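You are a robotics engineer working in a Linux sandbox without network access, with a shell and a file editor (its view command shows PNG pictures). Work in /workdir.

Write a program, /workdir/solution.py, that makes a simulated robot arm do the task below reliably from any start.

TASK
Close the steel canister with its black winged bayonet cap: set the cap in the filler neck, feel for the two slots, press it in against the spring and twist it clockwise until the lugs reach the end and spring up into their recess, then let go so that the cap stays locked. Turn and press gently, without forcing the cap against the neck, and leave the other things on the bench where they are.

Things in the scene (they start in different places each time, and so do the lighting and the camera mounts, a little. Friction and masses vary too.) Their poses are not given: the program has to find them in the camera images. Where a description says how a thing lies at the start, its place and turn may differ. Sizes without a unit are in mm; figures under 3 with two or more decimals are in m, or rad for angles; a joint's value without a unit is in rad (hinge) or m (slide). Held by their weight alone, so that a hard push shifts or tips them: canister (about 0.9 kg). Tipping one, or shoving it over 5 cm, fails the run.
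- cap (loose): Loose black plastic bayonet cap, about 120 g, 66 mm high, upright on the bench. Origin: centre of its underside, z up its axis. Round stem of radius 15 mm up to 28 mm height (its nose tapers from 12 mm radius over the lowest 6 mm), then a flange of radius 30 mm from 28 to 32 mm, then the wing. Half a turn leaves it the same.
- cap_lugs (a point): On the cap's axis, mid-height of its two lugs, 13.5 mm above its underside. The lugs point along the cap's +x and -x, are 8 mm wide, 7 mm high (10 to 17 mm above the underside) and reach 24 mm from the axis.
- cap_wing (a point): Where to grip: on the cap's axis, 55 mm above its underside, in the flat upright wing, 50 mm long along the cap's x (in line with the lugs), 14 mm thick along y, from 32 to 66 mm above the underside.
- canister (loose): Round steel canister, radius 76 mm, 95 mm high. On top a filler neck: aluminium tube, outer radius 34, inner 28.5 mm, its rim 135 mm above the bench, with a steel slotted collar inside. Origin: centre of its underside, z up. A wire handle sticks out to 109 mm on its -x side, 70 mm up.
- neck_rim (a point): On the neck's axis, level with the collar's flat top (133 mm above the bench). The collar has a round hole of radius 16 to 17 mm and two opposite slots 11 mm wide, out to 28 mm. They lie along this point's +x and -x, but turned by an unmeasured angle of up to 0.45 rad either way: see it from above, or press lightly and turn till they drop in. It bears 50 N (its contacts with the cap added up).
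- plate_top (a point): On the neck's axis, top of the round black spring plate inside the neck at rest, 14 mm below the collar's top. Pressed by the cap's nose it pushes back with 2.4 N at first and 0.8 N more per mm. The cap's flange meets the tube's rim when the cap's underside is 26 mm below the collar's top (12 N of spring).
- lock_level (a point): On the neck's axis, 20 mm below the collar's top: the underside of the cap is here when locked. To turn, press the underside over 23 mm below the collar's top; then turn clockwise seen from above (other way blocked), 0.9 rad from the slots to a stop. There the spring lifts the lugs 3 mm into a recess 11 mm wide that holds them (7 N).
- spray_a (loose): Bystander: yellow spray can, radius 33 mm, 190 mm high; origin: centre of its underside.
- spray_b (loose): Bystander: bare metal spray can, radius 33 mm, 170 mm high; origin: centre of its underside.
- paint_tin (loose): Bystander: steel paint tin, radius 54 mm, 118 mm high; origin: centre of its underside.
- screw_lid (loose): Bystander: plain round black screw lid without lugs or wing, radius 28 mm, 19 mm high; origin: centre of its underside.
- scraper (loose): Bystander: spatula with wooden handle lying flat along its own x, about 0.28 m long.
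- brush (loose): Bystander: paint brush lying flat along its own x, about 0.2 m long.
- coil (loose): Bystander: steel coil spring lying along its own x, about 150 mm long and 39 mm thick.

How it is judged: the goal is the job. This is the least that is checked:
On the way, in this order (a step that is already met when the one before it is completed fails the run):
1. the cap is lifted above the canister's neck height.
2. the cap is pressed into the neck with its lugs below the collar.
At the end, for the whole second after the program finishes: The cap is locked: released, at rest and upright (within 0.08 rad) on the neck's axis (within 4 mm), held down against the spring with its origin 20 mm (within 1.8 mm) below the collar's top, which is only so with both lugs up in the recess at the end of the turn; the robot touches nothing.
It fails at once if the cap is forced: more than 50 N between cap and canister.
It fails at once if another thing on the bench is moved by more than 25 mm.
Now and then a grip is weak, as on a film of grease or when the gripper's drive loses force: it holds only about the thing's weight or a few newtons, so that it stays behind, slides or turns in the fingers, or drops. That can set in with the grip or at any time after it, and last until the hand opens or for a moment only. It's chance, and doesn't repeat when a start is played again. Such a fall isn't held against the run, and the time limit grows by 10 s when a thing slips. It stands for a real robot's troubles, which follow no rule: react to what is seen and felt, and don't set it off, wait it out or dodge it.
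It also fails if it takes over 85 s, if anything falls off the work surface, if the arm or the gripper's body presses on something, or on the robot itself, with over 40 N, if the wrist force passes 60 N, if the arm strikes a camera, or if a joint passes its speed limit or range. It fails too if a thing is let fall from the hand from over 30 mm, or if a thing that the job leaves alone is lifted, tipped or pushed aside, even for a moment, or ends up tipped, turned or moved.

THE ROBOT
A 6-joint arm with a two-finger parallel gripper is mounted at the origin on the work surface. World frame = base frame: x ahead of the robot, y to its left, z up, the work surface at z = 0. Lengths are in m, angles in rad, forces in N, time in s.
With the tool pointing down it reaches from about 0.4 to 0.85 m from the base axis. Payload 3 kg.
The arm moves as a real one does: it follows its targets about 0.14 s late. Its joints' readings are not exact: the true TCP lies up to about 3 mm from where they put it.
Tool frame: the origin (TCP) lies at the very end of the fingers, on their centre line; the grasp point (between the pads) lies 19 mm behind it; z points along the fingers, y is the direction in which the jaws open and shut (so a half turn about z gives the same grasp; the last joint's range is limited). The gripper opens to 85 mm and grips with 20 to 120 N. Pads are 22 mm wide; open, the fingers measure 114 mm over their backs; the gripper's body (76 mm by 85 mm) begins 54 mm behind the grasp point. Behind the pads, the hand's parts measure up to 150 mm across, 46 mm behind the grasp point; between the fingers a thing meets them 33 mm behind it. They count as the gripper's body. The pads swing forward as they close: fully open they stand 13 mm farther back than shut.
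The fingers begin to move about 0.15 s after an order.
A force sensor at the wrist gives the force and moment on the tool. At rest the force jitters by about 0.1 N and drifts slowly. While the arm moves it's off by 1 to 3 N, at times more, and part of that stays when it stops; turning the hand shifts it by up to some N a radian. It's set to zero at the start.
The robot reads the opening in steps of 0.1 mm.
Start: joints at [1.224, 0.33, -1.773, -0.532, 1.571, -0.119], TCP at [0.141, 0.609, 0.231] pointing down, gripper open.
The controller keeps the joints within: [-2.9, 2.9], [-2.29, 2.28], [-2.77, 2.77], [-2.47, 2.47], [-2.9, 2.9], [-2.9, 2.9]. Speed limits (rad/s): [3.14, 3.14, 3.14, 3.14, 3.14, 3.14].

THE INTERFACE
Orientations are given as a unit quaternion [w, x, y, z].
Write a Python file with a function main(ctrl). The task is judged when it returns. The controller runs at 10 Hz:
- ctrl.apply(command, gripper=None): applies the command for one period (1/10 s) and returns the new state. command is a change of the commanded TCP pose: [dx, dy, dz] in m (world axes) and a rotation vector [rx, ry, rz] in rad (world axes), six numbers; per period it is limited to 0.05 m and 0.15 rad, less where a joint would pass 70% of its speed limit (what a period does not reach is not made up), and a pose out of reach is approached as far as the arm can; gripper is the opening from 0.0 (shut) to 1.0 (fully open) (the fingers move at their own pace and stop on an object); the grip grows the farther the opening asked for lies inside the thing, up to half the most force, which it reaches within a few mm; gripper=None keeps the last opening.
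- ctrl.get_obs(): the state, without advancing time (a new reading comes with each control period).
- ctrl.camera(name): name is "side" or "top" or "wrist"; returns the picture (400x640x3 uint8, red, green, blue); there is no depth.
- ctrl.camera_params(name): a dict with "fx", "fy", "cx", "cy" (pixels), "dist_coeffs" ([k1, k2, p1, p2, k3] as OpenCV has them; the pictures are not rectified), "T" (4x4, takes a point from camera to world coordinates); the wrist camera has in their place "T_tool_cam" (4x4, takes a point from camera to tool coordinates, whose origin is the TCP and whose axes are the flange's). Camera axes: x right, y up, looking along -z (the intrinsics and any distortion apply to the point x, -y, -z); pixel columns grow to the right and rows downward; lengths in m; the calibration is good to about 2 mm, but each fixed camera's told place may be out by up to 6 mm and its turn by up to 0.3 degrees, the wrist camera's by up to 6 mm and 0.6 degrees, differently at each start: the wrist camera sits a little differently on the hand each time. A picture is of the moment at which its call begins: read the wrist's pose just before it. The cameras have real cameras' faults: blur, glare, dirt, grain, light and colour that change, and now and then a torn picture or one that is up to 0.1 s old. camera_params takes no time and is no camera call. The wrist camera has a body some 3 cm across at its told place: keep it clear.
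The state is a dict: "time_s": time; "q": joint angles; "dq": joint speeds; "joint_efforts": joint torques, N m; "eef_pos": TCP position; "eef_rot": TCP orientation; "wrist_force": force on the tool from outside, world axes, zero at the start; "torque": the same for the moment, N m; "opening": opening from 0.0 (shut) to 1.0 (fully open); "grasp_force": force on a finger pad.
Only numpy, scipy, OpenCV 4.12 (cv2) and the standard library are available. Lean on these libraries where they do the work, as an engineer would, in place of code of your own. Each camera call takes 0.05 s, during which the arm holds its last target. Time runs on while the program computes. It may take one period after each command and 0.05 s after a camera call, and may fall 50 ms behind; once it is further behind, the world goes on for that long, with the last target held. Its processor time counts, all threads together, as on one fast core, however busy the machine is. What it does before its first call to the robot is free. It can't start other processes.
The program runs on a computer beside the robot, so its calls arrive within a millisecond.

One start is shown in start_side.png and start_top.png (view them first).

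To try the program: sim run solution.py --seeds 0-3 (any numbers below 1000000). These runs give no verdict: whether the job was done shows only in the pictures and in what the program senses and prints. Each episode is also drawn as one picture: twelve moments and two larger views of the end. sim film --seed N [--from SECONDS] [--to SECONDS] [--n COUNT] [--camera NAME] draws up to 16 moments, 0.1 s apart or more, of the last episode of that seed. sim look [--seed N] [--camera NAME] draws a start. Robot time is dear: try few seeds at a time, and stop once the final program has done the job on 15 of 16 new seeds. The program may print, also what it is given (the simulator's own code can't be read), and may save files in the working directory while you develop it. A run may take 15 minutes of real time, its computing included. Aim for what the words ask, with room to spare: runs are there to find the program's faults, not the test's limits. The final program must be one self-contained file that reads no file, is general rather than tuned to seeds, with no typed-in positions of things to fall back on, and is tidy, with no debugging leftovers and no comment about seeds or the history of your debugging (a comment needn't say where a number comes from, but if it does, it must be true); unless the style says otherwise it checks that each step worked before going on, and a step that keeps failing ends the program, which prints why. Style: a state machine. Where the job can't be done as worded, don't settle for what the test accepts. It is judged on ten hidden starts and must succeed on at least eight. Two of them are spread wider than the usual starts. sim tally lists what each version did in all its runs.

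View /workdir/start_side.png

View /workdir/start_top.png

```bash
cd /workdir; ls -la; sim --help; sim run --help; nproc; python3 -V
```

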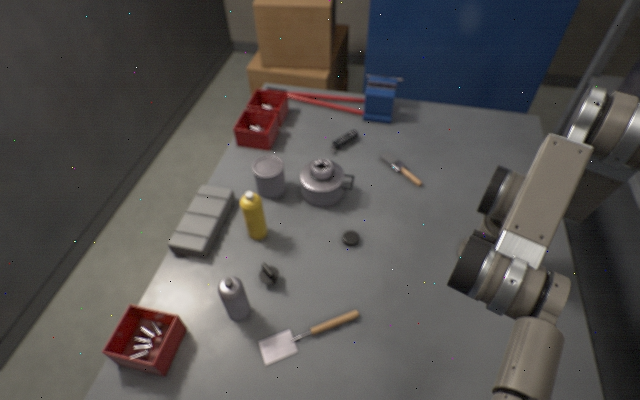

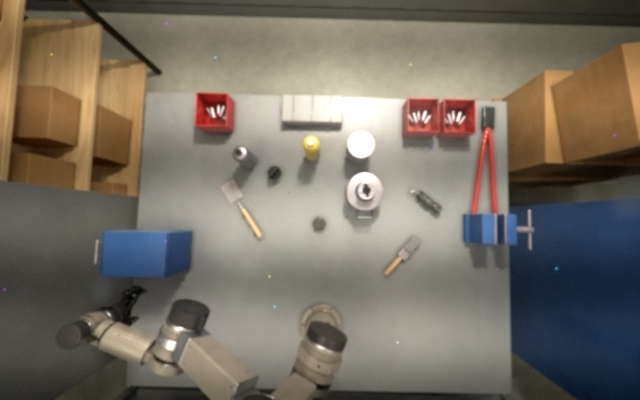

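```text
total 692
drwxr-xr-x  3 agent agent   4096 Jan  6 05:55 .
drwxr-xr-x 23 root  root    4096 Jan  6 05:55 ..
drwxr-xr-x  2 agent agent   4096 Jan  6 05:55 pics
-rw-r--r--  1 agent agent 364355 Jan  1  1970 start_side.png
-rw-r--r--  1 agent agent 328741 Jan  1  1970 start_top.png
usage: sim [-h] {run,look,film,tally} ...

positional arguments:
  {run,look,film,tally}

options:
  -h, --help            show this help message and exit
usage: sim run [-h] [--seeds SEEDS] [--film] program

positional arguments:
  program

options:
  -h, --help     show this help message and exit
  --seeds SEEDS
  --film
4
Python 3.13.15
```

```bash
cd /workdir; sim look --help; sim film --help; for s in 0 1 2 3 4 5; do sim look --seed $s --camera top; done; sim look --seed 0 --camera wrist; ls pics; sim tally
```

```text
usage: sim look [-h] [--seed SEED] [--camera CAMERA]

options:
  -h, --help       show this help message and exit
  --seed SEED
  --camera CAMERA
usage: sim film [-h] [--seed SEED] [--from START] [--to STOP] [--n N]
                [--camera CAMERA]

options:
  -h, --help       show this help message and exit
  --seed SEED
  --from START
  --to STOP
  --n N
  --camera CAMERA
picture: /workdir/pics/look_1.png
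picture: /workdir/pics/look_2.png
picture: /workdir/pics/look_3.png
picture: /workdir/pics/look_4.png
picture: /workdir/pics/look_5.png
picture: /workdir/pics/look_6.png
picture: /workdir/pics/look_7.png
look_1.png
look_2.png
look_3.png
look_4.png
look_5.png
look_6.png
look_7.png
no runs yet
```

```bash
cd /workdir; python3 -c "
import cv2,numpy as np
im=[cv2.imread(f'pics/look_{i}.png') for i in range(1,8)]
print([i.shape for i in im])
cv2.imwrite('m.png',np.vstack([np.hstack([cv2.resize(i[70:330,130:520],None,fx=2,fy=2,interpolation=cv2.INTER_CUBIC) for i in im[k:k+2]]) for k in (0,2,4)]))"
```

View /workdir/m.png

View /workdir/pics/look_7.png

```text
[(400, 640, 3), (400, 640, 3), (400, 640, 3), (400, 640, 3), (400, 640, 3), (400, 640, 3), (400, 640, 3)]
```

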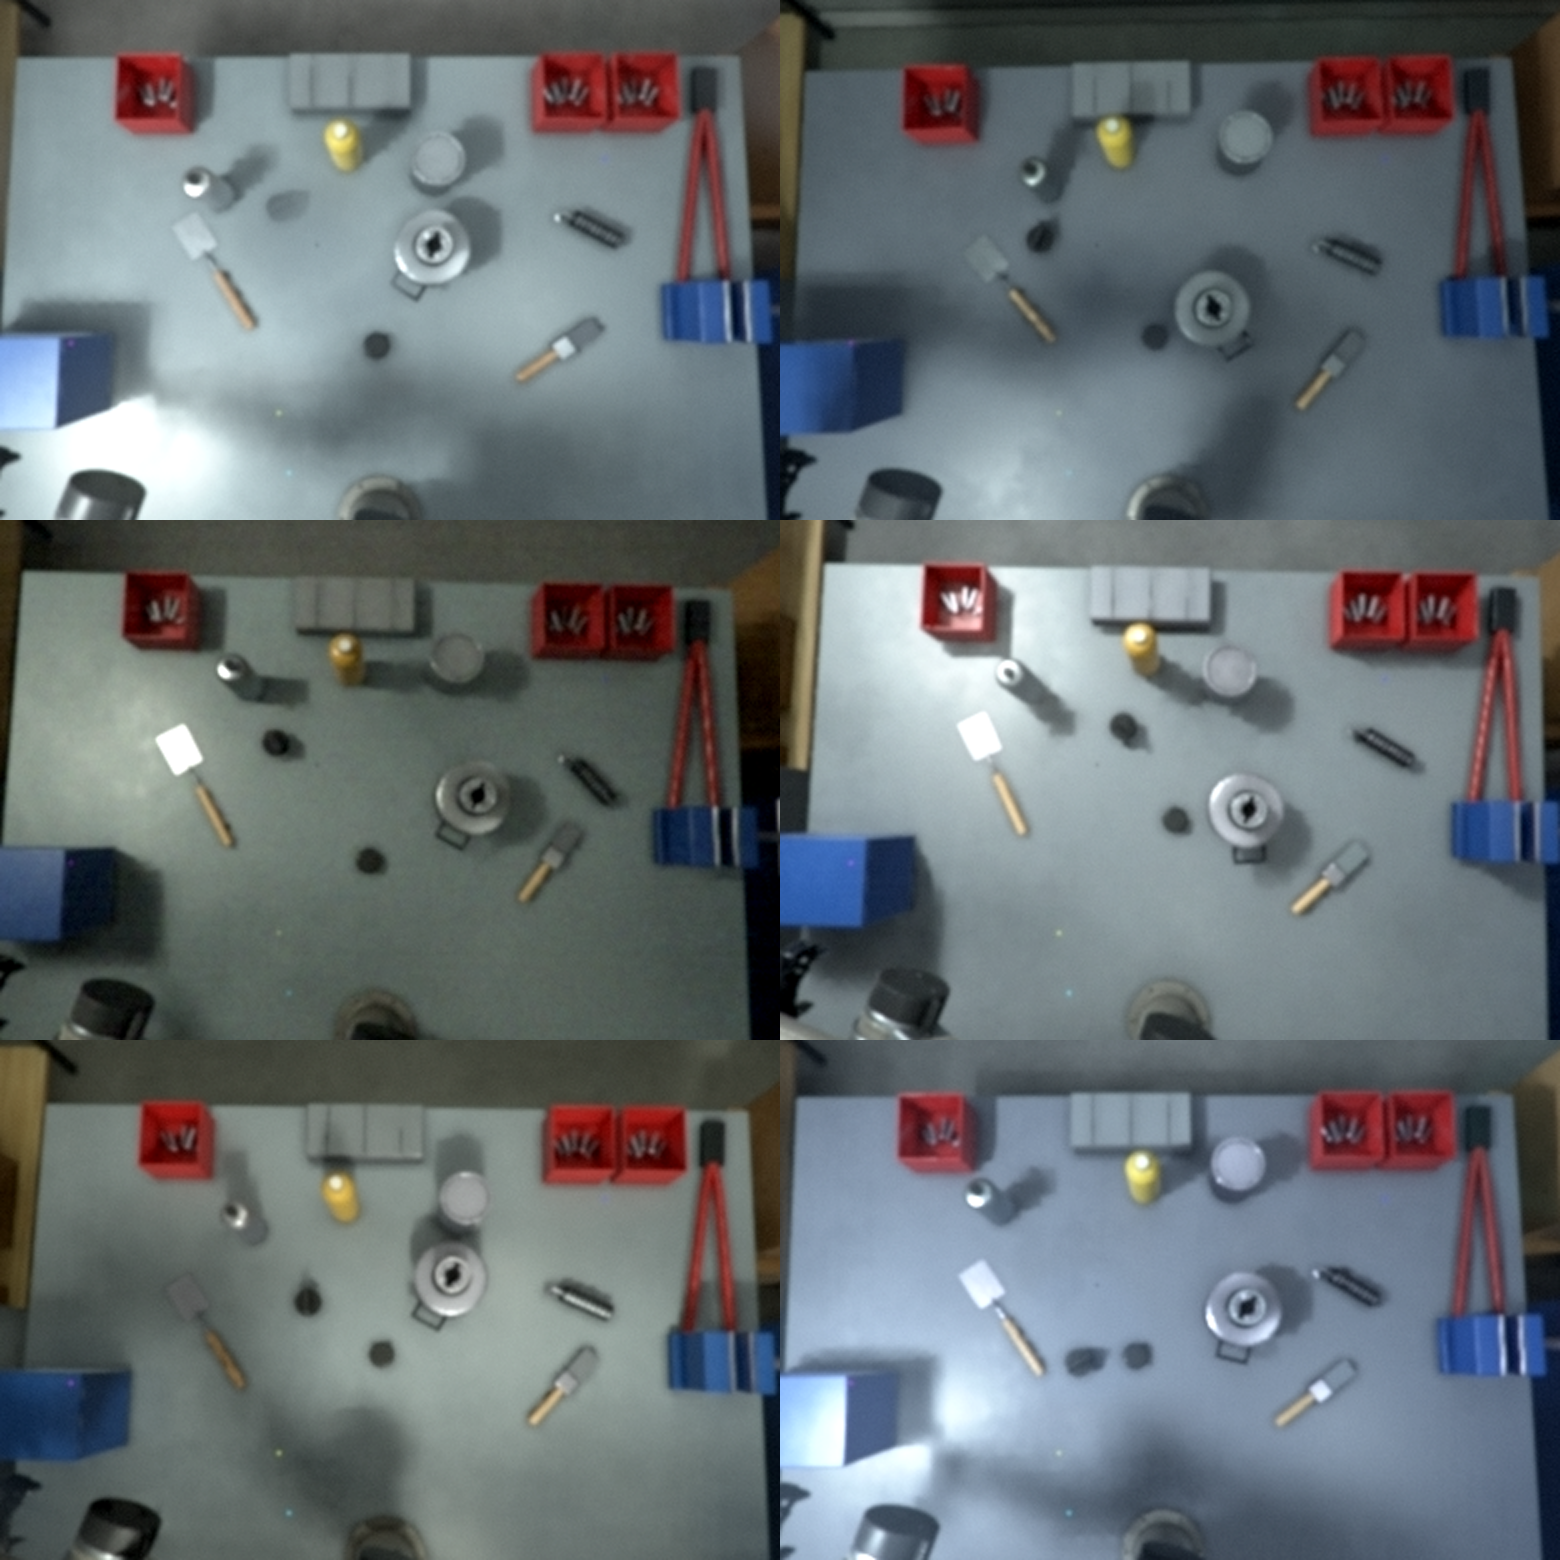

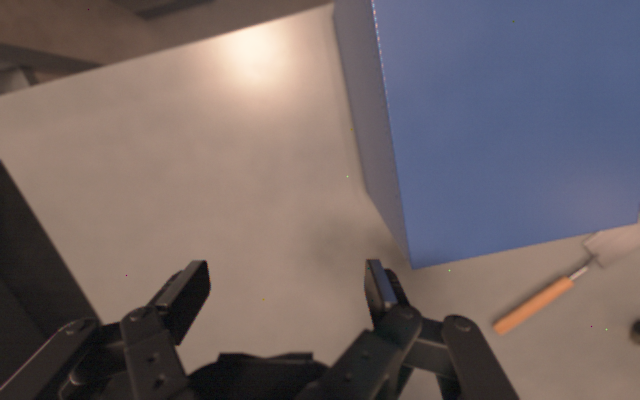

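```bash
cd /workdir; mkdir -p data; cat > p0.py <<'E'
import numpy as np, cv2, pickle, time
def main(ctrl):
    np.set_printoptions(precision=4,suppress=True)
    for n in ('side','top','wrist'):
        print(n, ctrl.camera_params(n))
    print(ctrl.get_obs())
    d={n:(ctrl.camera(n),ctrl.camera_params(n)) for n in ('side','top','wrist')}
    pickle.dump(d,open('data/p0.pkl','wb'))
E
sim run p0.py --seeds 0; ls data pics
```

```text
seed 0: ran (1.45 s)
  peaks (forces smoothed over 0.04 s; joint_speed as a share of its limit): {'wrist_N': 0.02, 'joint_speed': 0.0}
  printed:
    side {'fx': 384.2166666666667, 'fy': 384.0944444444445, 'cx': 321.66666666666663, 'cy': 199.23888888888888, 'dist_coeffs': array([ 0.0076, -0.0499, -0.0001, -0.0005,  0.0331]), 'T': array([[-0.9621,  0.2151, -0.1674,  0.3289],
           [-0.2722, -0.7275,  0.6298,  0.7247],
           [ 0.0137,  0.6515,  0.7585,  1.0114],
           [ 0.    ,  0.    ,  0.    ,  1.    ]])}
    top {'fx': 290.24444444444447, 'fy': 290.24444444444447, 'cx': 327.5444444444445, 'cy': 199.1, 'dist_coeffs': array([0., 0., 0., 0., 0.]), 'T': array([[-0.0073,  0.996 , -0.0886,  0.4292],
           [-1.    , -0.0071,  0.0027, -0.031 ],
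           [ 0.0021,  0.0886,  0.9961,  1.2386],
           [ 0.    ,  0.    ,  0.    ,  1.    ]])}
    wrist {'fx': 268.5133333333333, 'fy': 268.5133333333333, 'cx': 319.5, 'cy': 199.5, 'dist_coeffs': array([0., 0., 0., 0., 0.]), 'T_tool_cam': array([[-0.001 ,  0.9471,  0.3208,  0.0825],
           [ 1.    ,  0.001 ,  0.0002,  0.0196],
           [-0.0002,  0.3208, -0.9471, -0.1425],
           [ 0.    ,  0.    ,  0.    ,  1.    ]])}
    {'time_s': 0.0, 'q': array([ 1.224 ,  0.3304, -1.7732, -0.5317,  1.5708, -0.1191]), 'dq': array([ 0.0009, -0.0004, -0.0013, -0.0012, -0.0013, -0.0001]), 'joint_efforts': array([  0.0186, -49.2129,  28.1104,  -5.6608,  -0.0027,   0.0091]), 'eef_pos': array([0.1411, 0.6086, 0.2308]), 'eef_rot': array([ 0.0003,  0.7829,  0.6222, -0.0005]), 'wrist_force': array([0., 0., 0.]), 'torque': array([-0.0001, -0.0009,  0.0006]), 'grasp_force': 0.0, 'opening': 1.000526932084309}
1 run
data:
p0.pkl

pics:
look_1.png
look_2.png
look_3.png
look_4.png
look_5.png
look_6.png
look_7.png
```

```bash
cd /workdir; cat > p1.py <<'E'
import numpy as np, cv2, pickle, time, os
from scipy.spatial.transform import Rotation as Rot
def Rq(q): return Rot.from_quat([q[1],q[2],q[3],q[0]])
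def down(y): return Rot.from_euler('z',y)*Rot.from_euler('x',np.pi)
class A:
    def __init__(s,c):
        s.c=c;o=c.get_obs();s.p=np.array(o['eef_pos']);s.R=Rq(o['eef_rot']);s.log=[];s.shots=[]
    def step(s,p,R,g=None):
        o=s.c.apply(np.r_[p-s.p,(R*s.R.inv()).as_rotvec()],g);s.p=p;s.R=R;s.log.append((p,R.as_quat(),o));return o
    def move(s,p,R,v=0.3,w=1.0,settle=5):
        p=np.array(p);p0=s.p;R0=s.R;rv=(R*R0.inv()).as_rotvec()
        n=int(max(np.linalg.norm(p-p0)/v,np.linalg.norm(rv)/w)*15)+2
        for i in range(1,n+1):
            u=i/n;u=u*u*(3-2*u);s.step(p0+(p-p0)*u,Rot.from_rotvec(rv*u)*R0)
        for i in range(settle): o=s.step(s.p,s.R)
    def shot(s,n='wrist'):
        o=s.c.get_obs();s.shots.append((n,s.c.camera(n),s.c.camera_params(n),o))
def main(ctrl):
    a=A(ctrl)
    a.shot('top');a.shot('side');a.shot('top');a.shot('side')
    a.move(a.p+[0,0,0.1],a.R,settle=0)
    a.move([0.5,0.2,0.33],down(0));a.shot()
    a.move([0.5,-0.15,0.33],down(0));a.shot();a.shot('top');a.shot('side')
    a.move([0.55,-0.17,0.22],down(0));a.shot()
    a.move([0.55,0.2,0.22],down(0));a.shot()
    print(a.p,a.log[-1][2])
    k=int(ctrl.camera_params('top')['T'][0,3]*1e7)
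    pickle.dump((a.shots,a.log),open(f'data/s_{k}.pkl','wb'));print(k)
E
sim run p1.py --seeds 0-3; ls data pics
```

```text
seed 0: ran (12.0 s)
  peaks (forces smoothed over 0.04 s; joint_speed as a share of its limit): {'wrist_N': 1.26, 'joint_speed': 0.22}
  printed:
    [0.55 0.2  0.22] {'time_s': 10.65, 'q': array([ 0.2221025 ,  0.2494324 , -1.92624549, -0.60623224,  1.57077225,
            0.22221086]), 'dq': array([4.88849805e-04, 1.79997133e-05, 6.29542243e-04, 1.58525449e-03,
           1.17342204e-04, 3.09153577e-04]), 'joint_efforts': array([15.47511516, -5.01394304, 38.6846714 ,  2.01313397, -0.38648233,
            1.31348228]), 'eef_pos': array([0.55003645, 0.20026634, 0.22059538]), 'eef_rot': array([-1.37058696e-04,  9.99999770e-01, -5.41883348e-05,  6.61397576e-04]), 'wrist_force': array([ 1.36686014, -1.57475279,  0.0832731 ]), 'torque': array([-0.04758762, -0.04612161, -0.02026396]), 'grasp_force': 0.0, 'opening': 1.000526932084309}
    4291837
seed 1: ran (12.1 s)
  peaks (forces smoothed over 0.04 s; joint_speed as a share of its limit): {'wrist_N': 1.26, 'joint_speed': 0.2}
  printed:
    [0.55 0.2  0.22] {'time_s': 10.75, 'q': array([ 0.22208235,  0.24946128, -1.92621106, -0.6062029 ,  1.57077323,
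            0.2221831 ]), 'dq': array([-8.75701646e-04,  6.60686718e-04,  6.32628632e-05,  1.25412604e-03,
           -5.09696330e-05, -1.72031558e-04]), 'joint_efforts': array([15.49505475, -5.02357726, 38.66699725,  1.99510295, -0.46316616,
            1.32054721]), 'eef_pos': array([0.55004603, 0.20025674, 0.22058871]), 'eef_rot': array([-1.34900507e-04,  9.99999779e-01, -5.03793499e-05,  6.49685028e-04]), 'wrist_force': array([-1.15736582,  0.24812167,  0.09445532]), 'torque': array([-1.50747180e-03,  1.96331687e-02,  9.83465328e-05]), 'grasp_force': 0.0, 'opening': 1.000526932084309}
    4116777
seed 2: ran (12.1 s)
  peaks (forces smoothed over 0.04 s; joint_speed as a share of its limit): {'wrist_N': 1.25, 'joint_speed': 0.2}
  printed:
    [0.55 0.2  0.22] {'time_s': 10.75, 'q': array([ 0.22206247,  0.24948561, -1.92619994, -0.60619971,  1.57081919,
            0.22216035]), 'dq': array([-0.00040897,  0.00143339,  0.00151785,  0.00167594,  0.00065567,
            0.00017235]), 'joint_efforts': array([15.47533613, -5.02965393, 38.69023351,  2.03398076, -0.25272371,
            1.33921394]), 'eef_pos': array([0.5500501 , 0.20025652, 0.2205793 ]), 'eef_rot': array([-1.55493619e-04,  9.99999784e-01, -4.89341356e-05,  6.36625625e-04]), 'wrist_force': array([-0.40710203, -0.44903222, -0.18119342]), 'torque': array([-0.01356488, -0.00867019, -0.01850596]), 'grasp_force': 0.0, 'opening': 1.000526932084309}
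    4231071
seed 3: ran (12.0 s)
  peaks (forces smoothed over 0.04 s; joint_speed as a share of its limit): {'wrist_N': 1.27, 'joint_speed': 0.22}
  printed:
    [0.55 0.2  0.22] {'time_s': 10.65, 'q': array([ 0.22212986,  0.24947133, -1.92616363, -0.60618822,  1.57077559,
            0.22220811]), 'dq': array([-7.02340965e-07,  5.69021221e-04,  2.32738465e-03,  2.12827771e-03,
           -8.02755661e-04,  7.66197460e-04]), 'joint_efforts': array([15.45767695, -5.0293618 , 38.68406918,  2.0334931 , -0.69247685,
            1.31587757]), 'eef_pos': array([0.55005138, 0.20028678, 0.22060276]), 'eef_rot': array([-1.38573704e-04,  9.99999772e-01, -3.91316729e-05,  6.60489791e-04]), 'wrist_force': array([-0.3181953 , -0.55597704, -0.50335946]), 'torque': array([-0.0123072 ,  0.00455098,  0.00024397]), 'grasp_force': 0.0, 'opening': 1.000526932084309}
    4361368
seed 0 drawn, picture: /workdir/pics/film_5_0.png
seed 1 drawn, picture: /workdir/pics/film_5_1.png
seed 2 drawn, picture: /workdir/pics/film_5_2.png
seed 3 drawn, picture: /workdir/pics/film_5_3.png
4 run
data:
p0.pkl
s_4116777.pkl
s_4231071.pkl
s_4291837.pkl
s_4361368.pkl

pics:
film_5_0.png
film_5_1.png
film_5_2.png
film_5_3.png
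look_1.png
look_2.png
look_3.png
look_4.png
look_5.png
look_6.png
look_7.png
```

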